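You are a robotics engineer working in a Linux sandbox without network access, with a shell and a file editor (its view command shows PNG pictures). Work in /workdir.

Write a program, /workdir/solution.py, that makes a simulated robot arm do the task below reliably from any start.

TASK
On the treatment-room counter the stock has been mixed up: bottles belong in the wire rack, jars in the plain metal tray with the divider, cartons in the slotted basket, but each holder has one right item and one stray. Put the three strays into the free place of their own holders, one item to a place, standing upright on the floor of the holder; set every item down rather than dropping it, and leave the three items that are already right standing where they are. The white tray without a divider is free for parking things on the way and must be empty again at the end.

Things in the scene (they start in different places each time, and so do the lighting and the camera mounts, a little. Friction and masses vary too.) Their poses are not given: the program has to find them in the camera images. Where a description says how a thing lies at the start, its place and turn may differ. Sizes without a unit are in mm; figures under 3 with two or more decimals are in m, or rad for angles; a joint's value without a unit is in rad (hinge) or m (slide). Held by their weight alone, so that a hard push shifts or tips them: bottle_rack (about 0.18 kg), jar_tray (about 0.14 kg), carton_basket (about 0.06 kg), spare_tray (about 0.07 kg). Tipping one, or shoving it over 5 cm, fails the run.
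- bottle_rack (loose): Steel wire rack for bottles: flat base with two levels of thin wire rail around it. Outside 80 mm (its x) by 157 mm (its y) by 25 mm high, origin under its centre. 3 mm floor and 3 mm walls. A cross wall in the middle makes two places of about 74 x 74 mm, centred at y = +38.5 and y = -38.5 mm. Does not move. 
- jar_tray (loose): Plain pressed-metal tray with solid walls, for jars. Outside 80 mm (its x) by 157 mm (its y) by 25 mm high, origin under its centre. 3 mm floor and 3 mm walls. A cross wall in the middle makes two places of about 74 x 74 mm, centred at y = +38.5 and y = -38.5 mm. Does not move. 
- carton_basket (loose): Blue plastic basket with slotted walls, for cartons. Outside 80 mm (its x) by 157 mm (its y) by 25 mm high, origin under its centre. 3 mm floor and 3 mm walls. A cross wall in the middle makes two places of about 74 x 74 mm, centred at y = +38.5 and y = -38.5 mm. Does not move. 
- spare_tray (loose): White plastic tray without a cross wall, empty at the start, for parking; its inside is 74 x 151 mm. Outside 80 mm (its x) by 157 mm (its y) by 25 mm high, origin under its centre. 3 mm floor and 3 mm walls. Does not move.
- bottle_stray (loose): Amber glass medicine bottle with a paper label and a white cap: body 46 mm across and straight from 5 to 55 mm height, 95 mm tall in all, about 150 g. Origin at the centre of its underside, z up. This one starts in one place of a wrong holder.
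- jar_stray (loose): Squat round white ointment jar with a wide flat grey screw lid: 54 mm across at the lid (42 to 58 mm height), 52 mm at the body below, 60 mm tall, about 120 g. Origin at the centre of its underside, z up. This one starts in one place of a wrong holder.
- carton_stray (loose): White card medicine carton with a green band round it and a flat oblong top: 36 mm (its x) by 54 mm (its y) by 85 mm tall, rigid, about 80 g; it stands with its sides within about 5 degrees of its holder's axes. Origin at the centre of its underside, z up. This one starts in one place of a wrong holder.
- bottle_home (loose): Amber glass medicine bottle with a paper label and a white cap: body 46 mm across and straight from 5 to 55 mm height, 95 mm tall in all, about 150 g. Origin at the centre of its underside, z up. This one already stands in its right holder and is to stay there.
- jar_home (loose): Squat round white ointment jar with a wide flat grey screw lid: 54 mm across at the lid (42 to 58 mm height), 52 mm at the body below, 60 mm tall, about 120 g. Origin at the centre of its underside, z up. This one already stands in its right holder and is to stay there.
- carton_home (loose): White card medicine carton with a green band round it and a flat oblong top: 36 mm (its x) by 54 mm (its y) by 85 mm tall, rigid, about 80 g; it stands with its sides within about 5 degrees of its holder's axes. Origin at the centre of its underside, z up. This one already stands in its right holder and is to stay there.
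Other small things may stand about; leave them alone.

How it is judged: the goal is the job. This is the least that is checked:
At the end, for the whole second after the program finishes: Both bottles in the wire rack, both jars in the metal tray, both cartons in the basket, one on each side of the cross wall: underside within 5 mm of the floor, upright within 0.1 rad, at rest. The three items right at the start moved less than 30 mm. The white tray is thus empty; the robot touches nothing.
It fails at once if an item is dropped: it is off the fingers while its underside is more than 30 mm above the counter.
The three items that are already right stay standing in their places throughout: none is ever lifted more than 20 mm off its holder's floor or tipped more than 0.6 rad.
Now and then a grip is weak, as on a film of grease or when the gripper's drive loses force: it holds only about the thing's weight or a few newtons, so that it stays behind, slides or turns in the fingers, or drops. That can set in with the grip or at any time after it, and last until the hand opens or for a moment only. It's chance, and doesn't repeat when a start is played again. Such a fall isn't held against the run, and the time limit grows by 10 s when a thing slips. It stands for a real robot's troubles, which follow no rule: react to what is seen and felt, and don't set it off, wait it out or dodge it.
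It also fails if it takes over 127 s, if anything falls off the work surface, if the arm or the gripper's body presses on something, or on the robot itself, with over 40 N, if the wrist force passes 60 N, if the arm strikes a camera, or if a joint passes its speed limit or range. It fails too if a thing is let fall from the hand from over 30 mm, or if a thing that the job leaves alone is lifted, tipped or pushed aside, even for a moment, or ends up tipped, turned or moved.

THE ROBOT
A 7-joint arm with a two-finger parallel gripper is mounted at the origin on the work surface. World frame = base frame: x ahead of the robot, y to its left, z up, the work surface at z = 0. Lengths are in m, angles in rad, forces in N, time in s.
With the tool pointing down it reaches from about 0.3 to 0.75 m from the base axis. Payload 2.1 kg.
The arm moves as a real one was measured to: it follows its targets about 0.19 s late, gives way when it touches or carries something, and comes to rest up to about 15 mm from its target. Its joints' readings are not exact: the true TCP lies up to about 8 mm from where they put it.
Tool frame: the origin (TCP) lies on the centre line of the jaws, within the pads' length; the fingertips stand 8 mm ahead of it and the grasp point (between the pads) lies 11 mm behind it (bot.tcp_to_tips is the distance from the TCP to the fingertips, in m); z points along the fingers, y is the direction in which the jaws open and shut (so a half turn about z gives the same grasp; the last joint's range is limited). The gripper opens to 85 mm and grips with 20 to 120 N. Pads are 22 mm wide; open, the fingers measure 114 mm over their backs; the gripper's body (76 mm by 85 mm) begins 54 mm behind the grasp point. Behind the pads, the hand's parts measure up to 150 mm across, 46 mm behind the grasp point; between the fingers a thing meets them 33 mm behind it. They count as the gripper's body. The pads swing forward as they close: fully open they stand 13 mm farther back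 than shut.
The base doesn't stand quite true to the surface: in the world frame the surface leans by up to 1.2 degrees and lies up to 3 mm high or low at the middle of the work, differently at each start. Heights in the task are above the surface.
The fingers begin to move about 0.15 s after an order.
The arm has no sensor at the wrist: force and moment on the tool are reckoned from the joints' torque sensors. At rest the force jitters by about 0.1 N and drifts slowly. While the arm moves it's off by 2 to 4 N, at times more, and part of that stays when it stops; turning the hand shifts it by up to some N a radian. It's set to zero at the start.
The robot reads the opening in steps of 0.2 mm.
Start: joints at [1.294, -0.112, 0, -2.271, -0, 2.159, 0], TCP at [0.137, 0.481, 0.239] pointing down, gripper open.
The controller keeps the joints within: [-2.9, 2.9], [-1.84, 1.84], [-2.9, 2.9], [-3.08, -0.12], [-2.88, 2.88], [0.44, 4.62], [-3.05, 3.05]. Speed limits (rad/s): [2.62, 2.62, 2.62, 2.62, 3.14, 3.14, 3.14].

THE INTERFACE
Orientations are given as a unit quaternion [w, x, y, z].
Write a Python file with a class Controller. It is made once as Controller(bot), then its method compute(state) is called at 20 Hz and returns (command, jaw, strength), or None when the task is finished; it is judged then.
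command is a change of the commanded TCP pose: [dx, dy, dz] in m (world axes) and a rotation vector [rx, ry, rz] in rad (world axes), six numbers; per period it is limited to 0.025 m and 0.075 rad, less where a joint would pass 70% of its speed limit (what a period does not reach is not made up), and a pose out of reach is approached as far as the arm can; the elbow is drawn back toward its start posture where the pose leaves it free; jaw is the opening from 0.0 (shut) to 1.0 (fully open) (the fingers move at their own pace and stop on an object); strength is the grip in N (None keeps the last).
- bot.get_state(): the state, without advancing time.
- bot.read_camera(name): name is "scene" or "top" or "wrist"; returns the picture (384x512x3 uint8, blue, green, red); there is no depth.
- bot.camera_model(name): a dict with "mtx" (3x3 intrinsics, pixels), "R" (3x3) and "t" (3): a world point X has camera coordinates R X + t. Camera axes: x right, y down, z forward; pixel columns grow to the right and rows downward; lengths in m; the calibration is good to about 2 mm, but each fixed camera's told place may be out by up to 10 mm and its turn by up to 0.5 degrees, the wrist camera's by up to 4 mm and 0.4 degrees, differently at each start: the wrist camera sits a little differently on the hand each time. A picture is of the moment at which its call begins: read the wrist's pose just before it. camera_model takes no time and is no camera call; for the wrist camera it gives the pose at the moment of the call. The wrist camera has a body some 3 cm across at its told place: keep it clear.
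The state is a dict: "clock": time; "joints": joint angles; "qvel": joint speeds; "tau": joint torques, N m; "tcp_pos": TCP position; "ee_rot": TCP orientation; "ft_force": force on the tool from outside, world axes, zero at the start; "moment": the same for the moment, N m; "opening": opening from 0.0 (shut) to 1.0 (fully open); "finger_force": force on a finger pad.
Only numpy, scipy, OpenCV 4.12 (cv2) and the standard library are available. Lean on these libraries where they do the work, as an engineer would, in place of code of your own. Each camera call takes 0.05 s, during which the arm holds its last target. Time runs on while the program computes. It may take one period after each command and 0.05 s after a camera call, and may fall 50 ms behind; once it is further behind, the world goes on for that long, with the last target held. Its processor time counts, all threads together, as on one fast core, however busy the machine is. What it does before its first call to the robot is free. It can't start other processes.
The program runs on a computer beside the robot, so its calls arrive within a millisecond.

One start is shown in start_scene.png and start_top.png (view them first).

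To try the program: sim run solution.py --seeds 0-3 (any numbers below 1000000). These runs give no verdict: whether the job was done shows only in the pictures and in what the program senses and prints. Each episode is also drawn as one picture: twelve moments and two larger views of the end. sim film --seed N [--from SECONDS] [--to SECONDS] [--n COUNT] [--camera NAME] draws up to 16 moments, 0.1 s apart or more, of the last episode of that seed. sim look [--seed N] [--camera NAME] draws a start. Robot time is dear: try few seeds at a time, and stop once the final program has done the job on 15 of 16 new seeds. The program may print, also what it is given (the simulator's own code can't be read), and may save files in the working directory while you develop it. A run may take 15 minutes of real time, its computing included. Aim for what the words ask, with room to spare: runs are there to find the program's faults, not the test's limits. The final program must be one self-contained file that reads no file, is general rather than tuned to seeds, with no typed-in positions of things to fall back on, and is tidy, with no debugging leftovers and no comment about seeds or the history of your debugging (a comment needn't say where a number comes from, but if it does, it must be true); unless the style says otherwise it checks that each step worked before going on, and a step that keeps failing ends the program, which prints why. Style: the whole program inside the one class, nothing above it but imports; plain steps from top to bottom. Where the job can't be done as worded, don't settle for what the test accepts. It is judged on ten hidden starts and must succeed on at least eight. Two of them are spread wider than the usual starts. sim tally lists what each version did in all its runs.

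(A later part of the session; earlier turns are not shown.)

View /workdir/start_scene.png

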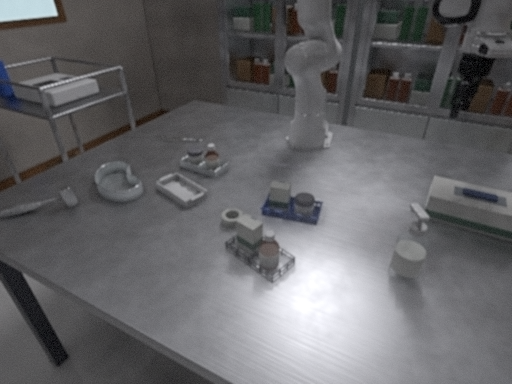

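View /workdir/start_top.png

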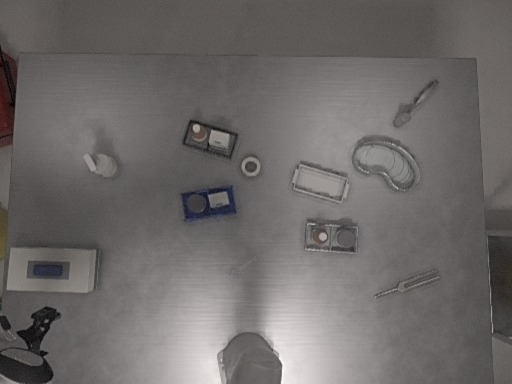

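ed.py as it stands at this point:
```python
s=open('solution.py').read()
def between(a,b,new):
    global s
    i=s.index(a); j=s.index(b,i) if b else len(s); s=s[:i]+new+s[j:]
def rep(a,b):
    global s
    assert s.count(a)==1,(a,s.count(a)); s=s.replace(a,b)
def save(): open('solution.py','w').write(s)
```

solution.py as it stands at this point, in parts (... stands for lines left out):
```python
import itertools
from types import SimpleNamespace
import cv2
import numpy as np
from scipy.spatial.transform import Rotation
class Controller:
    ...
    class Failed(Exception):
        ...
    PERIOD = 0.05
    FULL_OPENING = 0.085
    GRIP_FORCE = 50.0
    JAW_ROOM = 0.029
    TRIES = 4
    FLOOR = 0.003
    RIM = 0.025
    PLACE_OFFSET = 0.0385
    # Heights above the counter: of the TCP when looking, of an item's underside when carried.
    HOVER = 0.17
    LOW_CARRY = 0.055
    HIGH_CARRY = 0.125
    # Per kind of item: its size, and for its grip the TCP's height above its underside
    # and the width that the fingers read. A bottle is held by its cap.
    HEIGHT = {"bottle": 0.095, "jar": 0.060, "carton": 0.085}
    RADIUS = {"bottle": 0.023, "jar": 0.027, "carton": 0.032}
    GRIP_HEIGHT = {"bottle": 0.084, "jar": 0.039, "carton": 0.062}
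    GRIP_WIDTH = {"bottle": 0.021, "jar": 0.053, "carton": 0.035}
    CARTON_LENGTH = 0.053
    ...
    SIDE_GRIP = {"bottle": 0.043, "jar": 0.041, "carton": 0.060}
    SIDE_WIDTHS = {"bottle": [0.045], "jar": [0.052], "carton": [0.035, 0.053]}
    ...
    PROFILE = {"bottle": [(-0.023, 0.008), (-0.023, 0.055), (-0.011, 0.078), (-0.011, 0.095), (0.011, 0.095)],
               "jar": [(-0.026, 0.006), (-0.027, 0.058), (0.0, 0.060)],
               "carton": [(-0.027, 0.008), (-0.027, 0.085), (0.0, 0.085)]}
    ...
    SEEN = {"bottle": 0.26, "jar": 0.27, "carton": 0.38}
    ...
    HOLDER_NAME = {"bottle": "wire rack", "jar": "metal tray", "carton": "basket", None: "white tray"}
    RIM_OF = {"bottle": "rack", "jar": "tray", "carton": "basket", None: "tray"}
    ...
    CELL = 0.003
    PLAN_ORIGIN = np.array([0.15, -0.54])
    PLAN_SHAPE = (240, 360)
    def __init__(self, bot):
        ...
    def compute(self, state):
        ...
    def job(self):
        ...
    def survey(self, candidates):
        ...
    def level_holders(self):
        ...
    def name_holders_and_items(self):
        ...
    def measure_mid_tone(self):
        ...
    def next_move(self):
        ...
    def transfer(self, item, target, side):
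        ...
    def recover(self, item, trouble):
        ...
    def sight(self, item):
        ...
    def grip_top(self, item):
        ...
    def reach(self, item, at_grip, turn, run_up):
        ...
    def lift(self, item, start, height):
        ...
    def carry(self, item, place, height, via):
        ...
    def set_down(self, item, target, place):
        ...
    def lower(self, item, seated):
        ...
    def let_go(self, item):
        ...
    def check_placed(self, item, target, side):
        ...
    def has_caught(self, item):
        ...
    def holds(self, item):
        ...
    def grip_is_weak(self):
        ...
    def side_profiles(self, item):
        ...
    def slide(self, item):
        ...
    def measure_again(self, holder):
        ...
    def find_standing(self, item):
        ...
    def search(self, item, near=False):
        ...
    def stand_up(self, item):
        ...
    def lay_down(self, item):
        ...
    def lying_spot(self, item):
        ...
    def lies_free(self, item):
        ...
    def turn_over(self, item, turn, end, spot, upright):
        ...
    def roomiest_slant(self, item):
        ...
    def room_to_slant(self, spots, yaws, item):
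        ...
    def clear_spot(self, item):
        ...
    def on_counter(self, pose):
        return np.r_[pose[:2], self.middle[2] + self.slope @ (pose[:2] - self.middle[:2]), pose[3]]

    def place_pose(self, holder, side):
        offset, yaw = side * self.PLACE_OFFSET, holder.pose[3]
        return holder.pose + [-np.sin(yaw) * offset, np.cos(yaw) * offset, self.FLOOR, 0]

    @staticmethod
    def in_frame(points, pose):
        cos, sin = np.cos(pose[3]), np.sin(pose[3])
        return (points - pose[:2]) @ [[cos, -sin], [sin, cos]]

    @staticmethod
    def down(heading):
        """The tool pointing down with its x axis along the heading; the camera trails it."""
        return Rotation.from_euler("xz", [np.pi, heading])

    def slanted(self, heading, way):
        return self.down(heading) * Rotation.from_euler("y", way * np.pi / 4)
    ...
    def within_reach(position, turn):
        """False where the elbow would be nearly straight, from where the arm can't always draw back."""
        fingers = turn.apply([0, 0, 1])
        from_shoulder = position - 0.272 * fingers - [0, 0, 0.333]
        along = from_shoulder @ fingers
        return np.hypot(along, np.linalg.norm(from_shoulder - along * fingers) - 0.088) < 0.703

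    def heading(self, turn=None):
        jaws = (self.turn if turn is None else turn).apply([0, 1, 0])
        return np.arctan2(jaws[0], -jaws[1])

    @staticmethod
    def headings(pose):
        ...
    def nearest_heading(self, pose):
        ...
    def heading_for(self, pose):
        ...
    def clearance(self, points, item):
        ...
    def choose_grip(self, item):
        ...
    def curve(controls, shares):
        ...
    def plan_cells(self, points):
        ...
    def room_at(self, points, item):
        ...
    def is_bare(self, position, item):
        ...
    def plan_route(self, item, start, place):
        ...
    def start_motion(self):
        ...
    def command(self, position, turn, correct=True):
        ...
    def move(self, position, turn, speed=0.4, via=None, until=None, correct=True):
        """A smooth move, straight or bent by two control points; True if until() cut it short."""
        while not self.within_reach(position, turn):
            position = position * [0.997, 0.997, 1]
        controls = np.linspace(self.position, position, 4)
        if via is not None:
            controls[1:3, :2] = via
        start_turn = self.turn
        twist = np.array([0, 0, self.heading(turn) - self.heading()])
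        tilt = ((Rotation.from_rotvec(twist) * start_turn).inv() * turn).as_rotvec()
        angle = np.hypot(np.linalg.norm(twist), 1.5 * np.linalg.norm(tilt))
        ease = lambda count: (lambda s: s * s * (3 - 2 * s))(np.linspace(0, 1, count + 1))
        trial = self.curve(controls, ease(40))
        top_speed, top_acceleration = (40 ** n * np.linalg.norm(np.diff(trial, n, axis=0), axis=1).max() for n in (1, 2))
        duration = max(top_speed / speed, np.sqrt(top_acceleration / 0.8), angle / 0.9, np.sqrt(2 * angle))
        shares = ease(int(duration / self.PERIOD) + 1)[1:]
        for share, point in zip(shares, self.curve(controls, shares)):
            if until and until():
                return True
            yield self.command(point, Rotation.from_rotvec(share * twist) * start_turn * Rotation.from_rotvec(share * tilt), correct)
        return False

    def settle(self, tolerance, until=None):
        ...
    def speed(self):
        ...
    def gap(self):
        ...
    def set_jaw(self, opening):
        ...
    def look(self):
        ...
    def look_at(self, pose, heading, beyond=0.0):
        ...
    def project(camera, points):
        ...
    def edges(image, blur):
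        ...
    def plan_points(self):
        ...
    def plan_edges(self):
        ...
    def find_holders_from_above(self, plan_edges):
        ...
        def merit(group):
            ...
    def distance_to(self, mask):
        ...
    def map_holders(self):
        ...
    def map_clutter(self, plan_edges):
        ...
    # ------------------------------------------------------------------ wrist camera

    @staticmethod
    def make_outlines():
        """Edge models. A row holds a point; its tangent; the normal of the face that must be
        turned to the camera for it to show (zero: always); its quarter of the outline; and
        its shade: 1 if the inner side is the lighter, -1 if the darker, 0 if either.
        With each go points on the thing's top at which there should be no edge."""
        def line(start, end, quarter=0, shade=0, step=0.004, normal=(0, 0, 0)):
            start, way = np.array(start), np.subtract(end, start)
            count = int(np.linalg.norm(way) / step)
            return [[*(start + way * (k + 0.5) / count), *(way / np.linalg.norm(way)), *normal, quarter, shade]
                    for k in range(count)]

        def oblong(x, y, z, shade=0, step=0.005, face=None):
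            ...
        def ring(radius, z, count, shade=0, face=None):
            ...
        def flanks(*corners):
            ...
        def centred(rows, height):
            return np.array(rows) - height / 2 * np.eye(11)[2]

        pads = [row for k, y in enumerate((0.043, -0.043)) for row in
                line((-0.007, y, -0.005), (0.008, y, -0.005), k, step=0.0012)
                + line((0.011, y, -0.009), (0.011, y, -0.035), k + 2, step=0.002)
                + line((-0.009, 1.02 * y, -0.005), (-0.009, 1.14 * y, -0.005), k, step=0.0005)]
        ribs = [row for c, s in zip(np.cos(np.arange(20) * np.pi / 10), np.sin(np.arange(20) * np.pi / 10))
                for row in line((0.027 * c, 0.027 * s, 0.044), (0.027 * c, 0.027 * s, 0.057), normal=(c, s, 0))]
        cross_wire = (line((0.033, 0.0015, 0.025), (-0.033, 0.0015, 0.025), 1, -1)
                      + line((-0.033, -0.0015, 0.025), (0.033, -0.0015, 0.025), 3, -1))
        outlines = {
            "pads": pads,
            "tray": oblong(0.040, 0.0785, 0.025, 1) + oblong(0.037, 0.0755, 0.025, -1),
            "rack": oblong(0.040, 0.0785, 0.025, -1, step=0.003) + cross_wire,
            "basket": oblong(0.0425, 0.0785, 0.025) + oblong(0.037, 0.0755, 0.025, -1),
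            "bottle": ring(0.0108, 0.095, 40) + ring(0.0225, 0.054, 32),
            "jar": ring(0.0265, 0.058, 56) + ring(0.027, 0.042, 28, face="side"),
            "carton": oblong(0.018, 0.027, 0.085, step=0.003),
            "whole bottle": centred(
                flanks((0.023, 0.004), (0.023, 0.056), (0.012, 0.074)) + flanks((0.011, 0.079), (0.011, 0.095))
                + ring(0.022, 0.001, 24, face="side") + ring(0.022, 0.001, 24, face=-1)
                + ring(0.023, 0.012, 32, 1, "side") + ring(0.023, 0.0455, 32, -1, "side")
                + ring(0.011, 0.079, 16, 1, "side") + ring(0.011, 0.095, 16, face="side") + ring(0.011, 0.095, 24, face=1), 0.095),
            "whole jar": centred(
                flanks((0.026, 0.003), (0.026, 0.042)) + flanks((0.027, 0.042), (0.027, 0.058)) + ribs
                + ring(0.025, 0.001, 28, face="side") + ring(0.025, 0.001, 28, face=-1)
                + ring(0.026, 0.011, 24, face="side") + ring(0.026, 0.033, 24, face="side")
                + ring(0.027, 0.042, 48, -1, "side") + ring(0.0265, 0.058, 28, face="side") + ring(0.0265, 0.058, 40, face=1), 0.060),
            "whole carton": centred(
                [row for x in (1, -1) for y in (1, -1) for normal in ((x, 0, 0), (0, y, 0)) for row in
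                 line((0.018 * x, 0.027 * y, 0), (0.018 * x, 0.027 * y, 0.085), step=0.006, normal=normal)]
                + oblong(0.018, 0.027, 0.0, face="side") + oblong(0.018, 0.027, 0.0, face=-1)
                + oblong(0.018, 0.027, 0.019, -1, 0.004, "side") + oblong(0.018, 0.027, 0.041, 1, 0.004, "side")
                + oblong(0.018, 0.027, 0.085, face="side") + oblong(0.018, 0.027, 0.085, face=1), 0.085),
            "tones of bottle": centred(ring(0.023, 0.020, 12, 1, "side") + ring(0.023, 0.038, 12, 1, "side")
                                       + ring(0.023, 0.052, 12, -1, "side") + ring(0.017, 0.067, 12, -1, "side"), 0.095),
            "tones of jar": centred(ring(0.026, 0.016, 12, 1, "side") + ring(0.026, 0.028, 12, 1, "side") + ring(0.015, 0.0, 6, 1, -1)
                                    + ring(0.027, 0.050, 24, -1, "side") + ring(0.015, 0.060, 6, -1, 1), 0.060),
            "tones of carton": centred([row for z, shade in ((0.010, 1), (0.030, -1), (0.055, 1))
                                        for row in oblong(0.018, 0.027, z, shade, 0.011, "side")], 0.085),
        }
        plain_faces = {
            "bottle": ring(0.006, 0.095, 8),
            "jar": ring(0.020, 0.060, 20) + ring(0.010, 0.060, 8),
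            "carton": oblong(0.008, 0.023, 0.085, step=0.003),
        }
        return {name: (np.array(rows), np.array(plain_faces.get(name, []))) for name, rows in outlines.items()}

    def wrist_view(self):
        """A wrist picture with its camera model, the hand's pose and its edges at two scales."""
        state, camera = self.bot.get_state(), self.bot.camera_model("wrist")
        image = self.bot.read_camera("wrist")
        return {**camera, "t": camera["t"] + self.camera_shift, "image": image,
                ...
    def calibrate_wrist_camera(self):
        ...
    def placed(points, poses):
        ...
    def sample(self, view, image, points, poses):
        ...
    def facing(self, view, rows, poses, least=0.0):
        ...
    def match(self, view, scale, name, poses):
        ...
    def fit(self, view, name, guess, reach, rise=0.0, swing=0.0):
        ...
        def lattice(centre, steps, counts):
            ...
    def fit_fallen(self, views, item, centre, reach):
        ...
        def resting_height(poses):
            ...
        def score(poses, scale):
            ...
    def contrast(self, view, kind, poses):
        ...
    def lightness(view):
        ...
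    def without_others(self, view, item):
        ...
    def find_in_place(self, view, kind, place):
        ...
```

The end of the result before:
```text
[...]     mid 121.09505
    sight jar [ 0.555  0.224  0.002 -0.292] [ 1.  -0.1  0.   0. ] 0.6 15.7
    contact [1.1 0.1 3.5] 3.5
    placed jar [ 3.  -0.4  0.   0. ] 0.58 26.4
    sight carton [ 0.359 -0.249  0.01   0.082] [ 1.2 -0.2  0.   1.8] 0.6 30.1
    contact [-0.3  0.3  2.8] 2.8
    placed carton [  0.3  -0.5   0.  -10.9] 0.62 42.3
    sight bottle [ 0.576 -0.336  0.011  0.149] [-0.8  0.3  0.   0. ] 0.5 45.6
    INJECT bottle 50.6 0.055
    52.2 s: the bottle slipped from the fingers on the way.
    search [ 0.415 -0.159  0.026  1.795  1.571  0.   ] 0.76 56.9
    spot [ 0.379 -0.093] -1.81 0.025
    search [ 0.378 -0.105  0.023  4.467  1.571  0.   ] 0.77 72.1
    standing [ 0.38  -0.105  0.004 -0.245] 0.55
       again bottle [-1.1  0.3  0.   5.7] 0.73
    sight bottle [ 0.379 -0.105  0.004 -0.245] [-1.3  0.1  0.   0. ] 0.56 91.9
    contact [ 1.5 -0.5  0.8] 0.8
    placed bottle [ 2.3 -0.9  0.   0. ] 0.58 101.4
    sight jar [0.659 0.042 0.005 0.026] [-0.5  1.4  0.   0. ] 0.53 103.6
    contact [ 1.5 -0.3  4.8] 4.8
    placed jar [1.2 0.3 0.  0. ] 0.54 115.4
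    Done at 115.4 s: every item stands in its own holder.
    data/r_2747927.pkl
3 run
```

```bash
cd /workdir; cp solution.py v4.py; sed -i '/# DEV$/d' solution.py; awk 'length>120{print FNR": "$0}' solution.py; python3 -m pyflakes solution.py 2>&1 | head; grep -n print solution.py
```

```text
402:         return (yield from self.turn_over(item, self.slanted(spot[3], -1), self.slanted(spot[3], 1), spot, upright=True))
476:         tips = self.room_at(centre + np.array([0.04, -0.04])[:, None, None] * (leans @ [[0, 1], [-1, 0]]), item).min(axis=(0, 1))
479:         return yaws[np.argmax(np.minimum(hand, 0.08) + np.minimum(tips, 0) + possible - 0.003 * abs(yaws - self.heading()))]
494:         merit = np.minimum(room, 0.025) - 0.04 * np.linalg.norm(spots - item.pose[:2], axis=1) - (abs(spots[:, 1]) > 0.28)
600:         hazard = sum(weight * np.clip(0.5 - room / 0.02, 0, 1) for weight, room in ((3, to_holder), (5, to_clutter), (5, to_item)))
652:         top_speed, top_acceleration = (40 ** n * np.linalg.norm(np.diff(trial, n, axis=0), axis=1).max() for n in (1, 2))
658:             yield self.command(point, Rotation.from_rotvec(share * twist) * start_turn * Rotation.from_rotvec(share * tilt), correct)
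793:             return [[radius * c, radius * s, z, -s, c, 0, *((c, s, 0) if face == "side" else (0, 0, face or 0)), 4 * k // count, shade]
823:                 + ring(0.011, 0.079, 16, 1, "side") + ring(0.011, 0.095, 16, face="side") + ring(0.011, 0.095, 24, face=1), 0.095),
828:                 + ring(0.027, 0.042, 48, -1, "side") + ring(0.0265, 0.058, 28, face="side") + ring(0.0265, 0.058, 40, face=1), 0.060),
836:                                        + ring(0.023, 0.052, 12, -1, "side") + ring(0.017, 0.067, 12, -1, "side"), 0.095),
837:             "tones of jar": centred(ring(0.026, 0.016, 12, 1, "side") + ring(0.026, 0.028, 12, 1, "side") + ring(0.015, 0.0, 6, 1, -1)
938:         cells = centre[:2] + np.array([offset for offset in itertools.product(offsets, offsets) if np.hypot(*offset) < reach])
963:                 scores = score(poses, "coarse" if step < 5 else "fine") - 3 * np.maximum(raised - 0.003, 0) - 0.03 * leaning
991:                 pixels = self.project(view, self.placed(self.outlines["whole " + other.kind][0][:, :3], middle[None])[0])
1002:         lengthwise, crosswise = (self.fit(view, kind, place + [0, 0, 0, yaw], 0.018, swing=0.12) for yaw in (0, np.pi / 2))
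73:            print(f"Stopped at {state['clock']:.1f} s: {reason}.")
90:        print(f"Done at {self.state['clock']:.1f} s: every item stands in its own holder.")
186:                print(f"{self.state['clock']:.1f} s: the {item.kind} {trouble}.")
```

```bash
cd /workdir; cat > e.py <<'E'
from ed import *
rep('''        return (yield from self.turn_over(item, self.slanted(spot[3], -1), self.slanted(spot[3], 1), spot, upright=True))
''','''        turn, end = self.slanted(spot[3], -1), self.slanted(spot[3], 1)
        return (yield from self.turn_over(item, turn, end, spot, upright=True))
''')
rep('''        tips = self.room_at(centre + np.array([0.04, -0.04])[:, None, None] * (leans @ [[0, 1], [-1, 0]]), item).min(axis=(0, 1))
''','''        jaws = leans @ [[0, 1], [-1, 0]]
        tips = self.room_at(np.array([centre + 0.04 * jaws, centre - 0.04 * jaws]), item).min(axis=(0, 1))
''')
rep('''        return yaws[np.argmax(np.minimum(hand, 0.08) + np.minimum(tips, 0) + possible - 0.003 * abs(yaws - self.heading()))]
''','''        merit = np.minimum(hand, 0.08) + np.minimum(tips, 0) + possible - 0.003 * abs(yaws - self.heading())
        return yaws[merit.argmax()]
''')
rep('''        merit = np.minimum(room, 0.025) - 0.04 * np.linalg.norm(spots - item.pose[:2], axis=1) - (abs(spots[:, 1]) > 0.28)
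        best = merit.argmax()
''','''        way = np.linalg.norm(spots - item.pose[:2], axis=1)
        best = np.argmax(np.minimum(room, 0.025) - 0.04 * way - (abs(spots[:, 1]) > 0.28))
''')
rep('''0, 1) for weight, room in ((3,''','''0, 1)
                     for weight, room in ((3,''')
rep('''        ease = lambda count: (lambda s: s * s * (3 - 2 * s))(np.linspace(0, 1, count + 1))
        trial = self.curve(controls, ease(40))
        top_speed, top_acceleration = (40 ** n * np.linalg.norm(np.diff(trial, n, axis=0), axis=1).max() for n in (1, 2))
''','''        trial = self.curve(controls, self.ease(40))
        top_speed, top_acceleration = (40 ** order * np.linalg.norm(np.diff(trial, order, axis=0), axis=1).max()
                                       for order in (1, 2))
''')
rep("shares = ease(int","shares = self.ease(int")
rep('''            yield self.command(point, Rotation.from_rotvec(share * twist) * start_turn * Rotation.from_rotvec(share * tilt), correct)
        return False
''','''            turned = Rotation.from_rotvec(share * twist) * start_turn * Rotation.from_rotvec(share * tilt)
            yield self.command(point, turned, correct)
        return False

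    @staticmethod
    def ease(count):
        """Shares of a move from 0 to 1, with a gentle start and stop."""
        time = np.linspace(0, 1, count + 1)
        return time * time * (3 - 2 * time)
''')
rep('''            return [[radius * c, radius * s, z, -s, c, 0, *((c, s, 0) if face == "side" else (0, 0, face or 0)), 4 * k // count, shade]
''','''            return [[radius * c, radius * s, z, -s, c, 0,
                     *((c, s, 0) if face == "side" else (0, 0, face or 0)), 4 * k // count, shade]
''')
rep('''ring(0.011, 0.095, 16, face="side") + ring(0.011, 0.095, 24, face=1), 0.095),''','''ring(0.011, 0.095, 16, face="side")
                + ring(0.011, 0.095, 24, face=1), 0.095),''')
rep('''ring(0.0265, 0.058, 28, face="side") + ring(0.0265, 0.058, 40, face=1), 0.060),''','''ring(0.0265, 0.058, 28, face="side")
                + ring(0.0265, 0.058, 40, face=1), 0.060),''')
between('''            "tones of bottle"''','''        }
        plain_faces''','''            "tones of bottle": centred(
                ring(0.023, 0.020, 12, 1, "side") + ring(0.023, 0.038, 12, 1, "side")
                + ring(0.023, 0.052, 12, -1, "side") + ring(0.017, 0.067, 12, -1, "side"), 0.095),
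            "tones of jar": centred(
                ring(0.026, 0.016, 12, 1, "side") + ring(0.026, 0.028, 12, 1, "side") + ring(0.015, 0.0, 6, 1, -1)
                + ring(0.027, 0.050, 24, -1, "side") + ring(0.015, 0.060, 6, -1, 1), 0.060),
            "tones of carton": centred(
                [row for z, shade in ((0.010, 1), (0.030, -1), (0.055, 1))
                 for row in oblong(0.018, 0.027, z, shade, 0.011, "side")], 0.085),
''')
rep('''        With each go points on the thing's top at which there should be no edge."""''','''        With each go points on the thing's top at which there should be no edge.
        The "whole" models serve for fallen items; "tones" are points on their light and dark parts."""''')
rep('''np.array([offset for offset in itertools.product(offsets, offsets) if np.hypot(*offset) < reach])''','''np.array([xy for xy in itertools.product(offsets, offsets) if np.hypot(*xy) < reach])''')
rep('''                scores = score(poses, "coarse" if step < 5 else "fine") - 3 * np.maximum(raised - 0.003, 0) - 0.03 * leaning
''','''                penalty = 3 * np.maximum(raised - 0.003, 0) + 0.03 * leaning
                scores = score(poses, "coarse" if step < 5 else "fine") - penalty
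''')
rep('''                pixels = self.project(view, self.placed(self.outlines["whole " + other.kind][0][:, :3], middle[None])[0])
                cv2.fillConvexPoly(keep, cv2.convexHull(np.int32(pixels)), 0)
''','''                points = self.placed(self.outlines["whole " + other.kind][0][:, :3], middle[None])[0]
                cv2.fillConvexPoly(keep, cv2.convexHull(np.int32(self.project(view, points))), 0)
''')
rep('''swing=0.12) for yaw in (0, np.pi / 2))''','''swing=0.12)
                                 for yaw in (0, np.pi / 2))''')
rep('''    # Heights above the counter: of the TCP''','''    # From the base to the shoulder, from the wrist to the TCP along and across the fingers,
    # and the greatest span from shoulder to wrist that is used.
    SHOULDER_HEIGHT = 0.333
    HAND_LENGTH, WRIST_OFFSET = 0.272, 0.088
    SPAN = 0.703
    # Heights above the counter: of the TCP''')
between('''    @staticmethod
    def within_reach''','''    def heading(self, turn''','''    def within_reach(self, position, turn):
        """False where the elbow would be nearly straight, from where the arm can't always draw back."""
        fingers = turn.apply([0, 0, 1])
        from_shoulder = position - self.HAND_LENGTH * fingers - [0, 0, self.SHOULDER_HEIGHT]
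        along = from_shoulder @ fingers
        return np.hypot(along, np.linalg.norm(from_shoulder - along * fingers) - self.WRIST_OFFSET) < self.SPAN

''')
rep('''        """A smooth move, straight or bent by two control points; True if until() cut it short."""''','''        """A smooth move, straight or bent by two control points; True if until() cut it short.

        A position beyond the arm's reach is drawn in towards the base.
        """''')
save()
E
python3 e.py; awk 'length>120{print FNR": "$0}' solution.py; python3 -c "import solution"; sim run solution.py --seeds 100-103
```

```text
seed 100: ran (61.96 s, 3.01 s of it while the program computed)
  peaks (forces smoothed over 0.04 s; joint_speed as a share of its limit): {'wrist_N': 9.06, 'joint_speed': 0.45}
  printed:
    Done at 60.6 s: every item stands in its own holder.
seed 101: ran (74.93 s, 3.08 s of it while the program computed)
  peaks (forces smoothed over 0.04 s; joint_speed as a share of its limit): {'wrist_N': 8.39, 'joint_speed': 0.41}
  printed:
    Done at 73.6 s: every item stands in its own holder.
seed 102: ran (77.96 s, 3.11 s of it while the program computed)
  peaks (forces smoothed over 0.04 s; joint_speed as a share of its limit): {'wrist_N': 7.31, 'joint_speed': 0.39}
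  printed:
    Done at 76.6 s: every item stands in its own holder.
seed 103: ran (61.33 s, 3.08 s of it while the program computed)
  peaks (forces smoothed over 0.04 s; joint_speed as a share of its limit): {'wrist_N': 9.04, 'joint_speed': 0.43}
  printed:
    Done at 60.0 s: every item stands in its own holder.
seed 100 drawn, picture: /workdir/pics/film_46_100.png
seed 101 drawn, picture: /workdir/pics/film_46_101.png
seed 102 drawn, picture: /workdir/pics/film_46_102.png
seed 103 drawn, picture: /workdir/pics/film_46_103.png
4 run
```

View /workdir/pics/film_46_101.png

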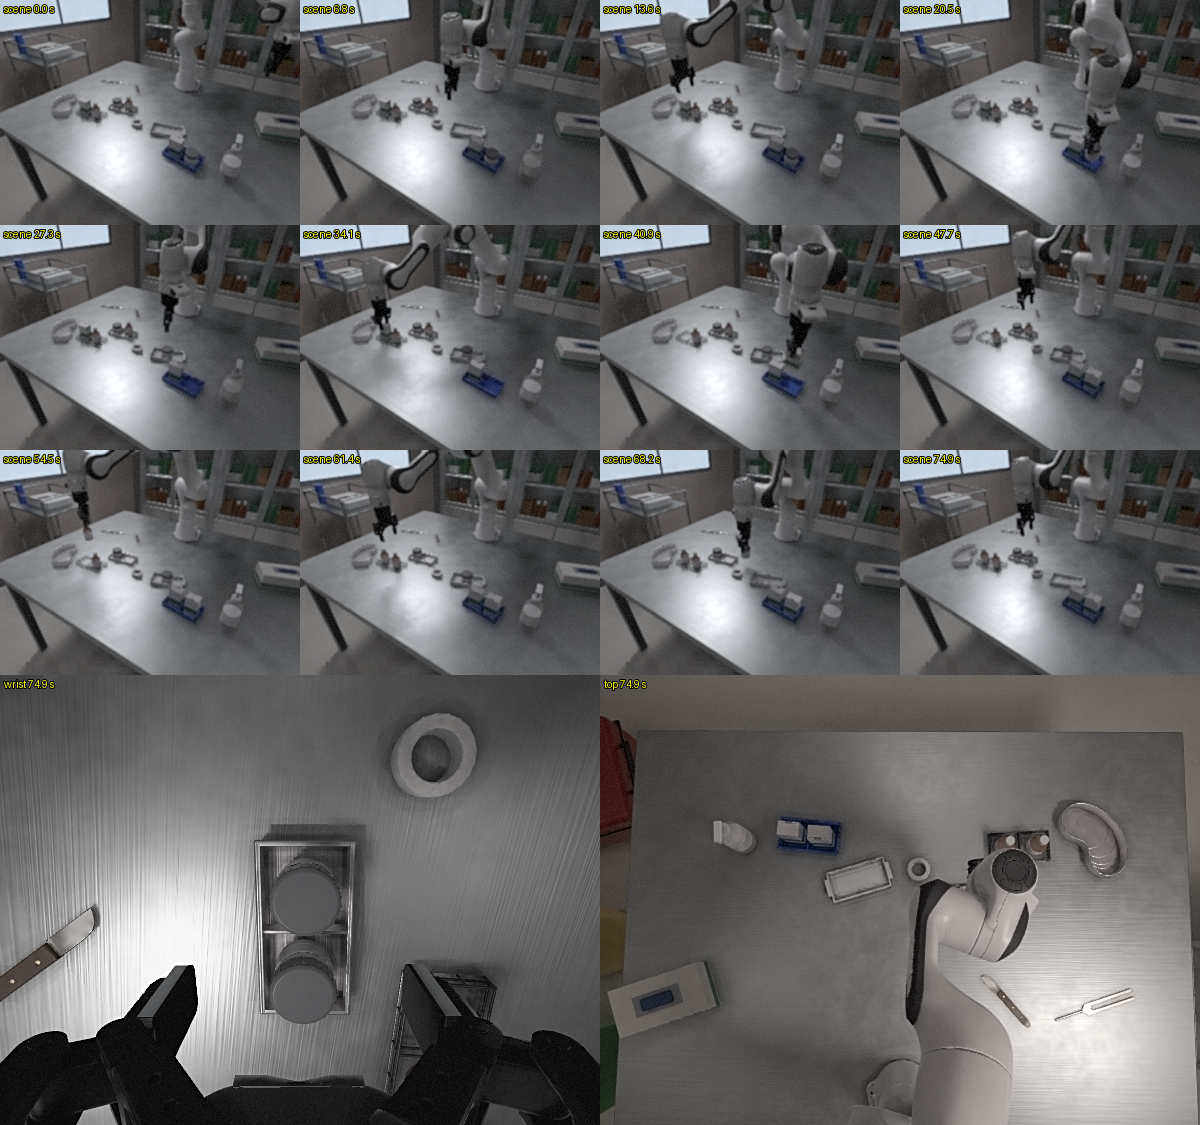

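```bash
cd /workdir; sim run solution.py --seeds 104-109 | grep -v 'printed\|drawn'; cat > ends.py <<'E'
import sys,glob,cv2,numpy as np
ims=[]
for s in sys.argv[1:]:
    f=max(glob.glob(f'pics/film_*_{s}.png'),key=lambda f:int(f.split('_')[1])); im=cv2.imread(f)
    im=np.hstack([im[675:,150:450],im[675:,600:]]); cv2.putText(im,s,(5,45),0,.8,(0,255,255),2); ims.append(im)
if len(ims)%2: ims.append(ims[0]*0)
cv2.imwrite('v1.png',np.vstack([np.hstack(ims[i:i+2]) for i in range(0,len(ims),2)]))
E
python3 ends.py 100 102 103 104 105 106
```

View /workdir/v1.png

```text
seed 104: ran (63.99 s, 3.09 s of it while the program computed)
  peaks (forces smoothed over 0.04 s; joint_speed as a share of its limit): {'wrist_N': 7.41, 'joint_speed': 0.34}
    Done at 62.6 s: every item stands in its own holder.
seed 105: ran (75.82 s, 3.07 s of it while the program computed)
  peaks (forces smoothed over 0.04 s; joint_speed as a share of its limit): {'wrist_N': 8.39, 'joint_speed': 0.35}
    Done at 74.5 s: every item stands in its own holder.
seed 106: ran (68.03 s, 3.13 s of it while the program computed)
  peaks (forces smoothed over 0.04 s; joint_speed as a share of its limit): {'wrist_N': 9.52, 'joint_speed': 0.35}
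    43.9 s: the bottle was held too weakly on lifting.
    Done at 66.7 s: every item stands in its own holder.
seed 107: ran (71.98 s, 3.02 s of it while the program computed)
  peaks (forces smoothed over 0.04 s; joint_speed as a share of its limit): {'wrist_N': 8.95, 'joint_speed': 0.36}
    Done at 70.6 s: every item stands in its own holder.
seed 108: ran (79.47 s, 3.02 s of it while the program computed)
  peaks (forces smoothed over 0.04 s; joint_speed as a share of its limit): {'wrist_N': 9.27, 'joint_speed': 0.4}
    33.4 s: the carton was held too weakly on lifting.
    Done at 78.1 s: every item stands in its own holder.
seed 109: ran (12.2 s, 3.05 s of it while the program computed)
  peaks (forces smoothed over 0.04 s; joint_speed as a share of its limit): {'wrist_N': 1.09, 'joint_speed': 0.39}
    Stopped at 9.9 s: can't make out a bottle in the metal tray.
6 run
```

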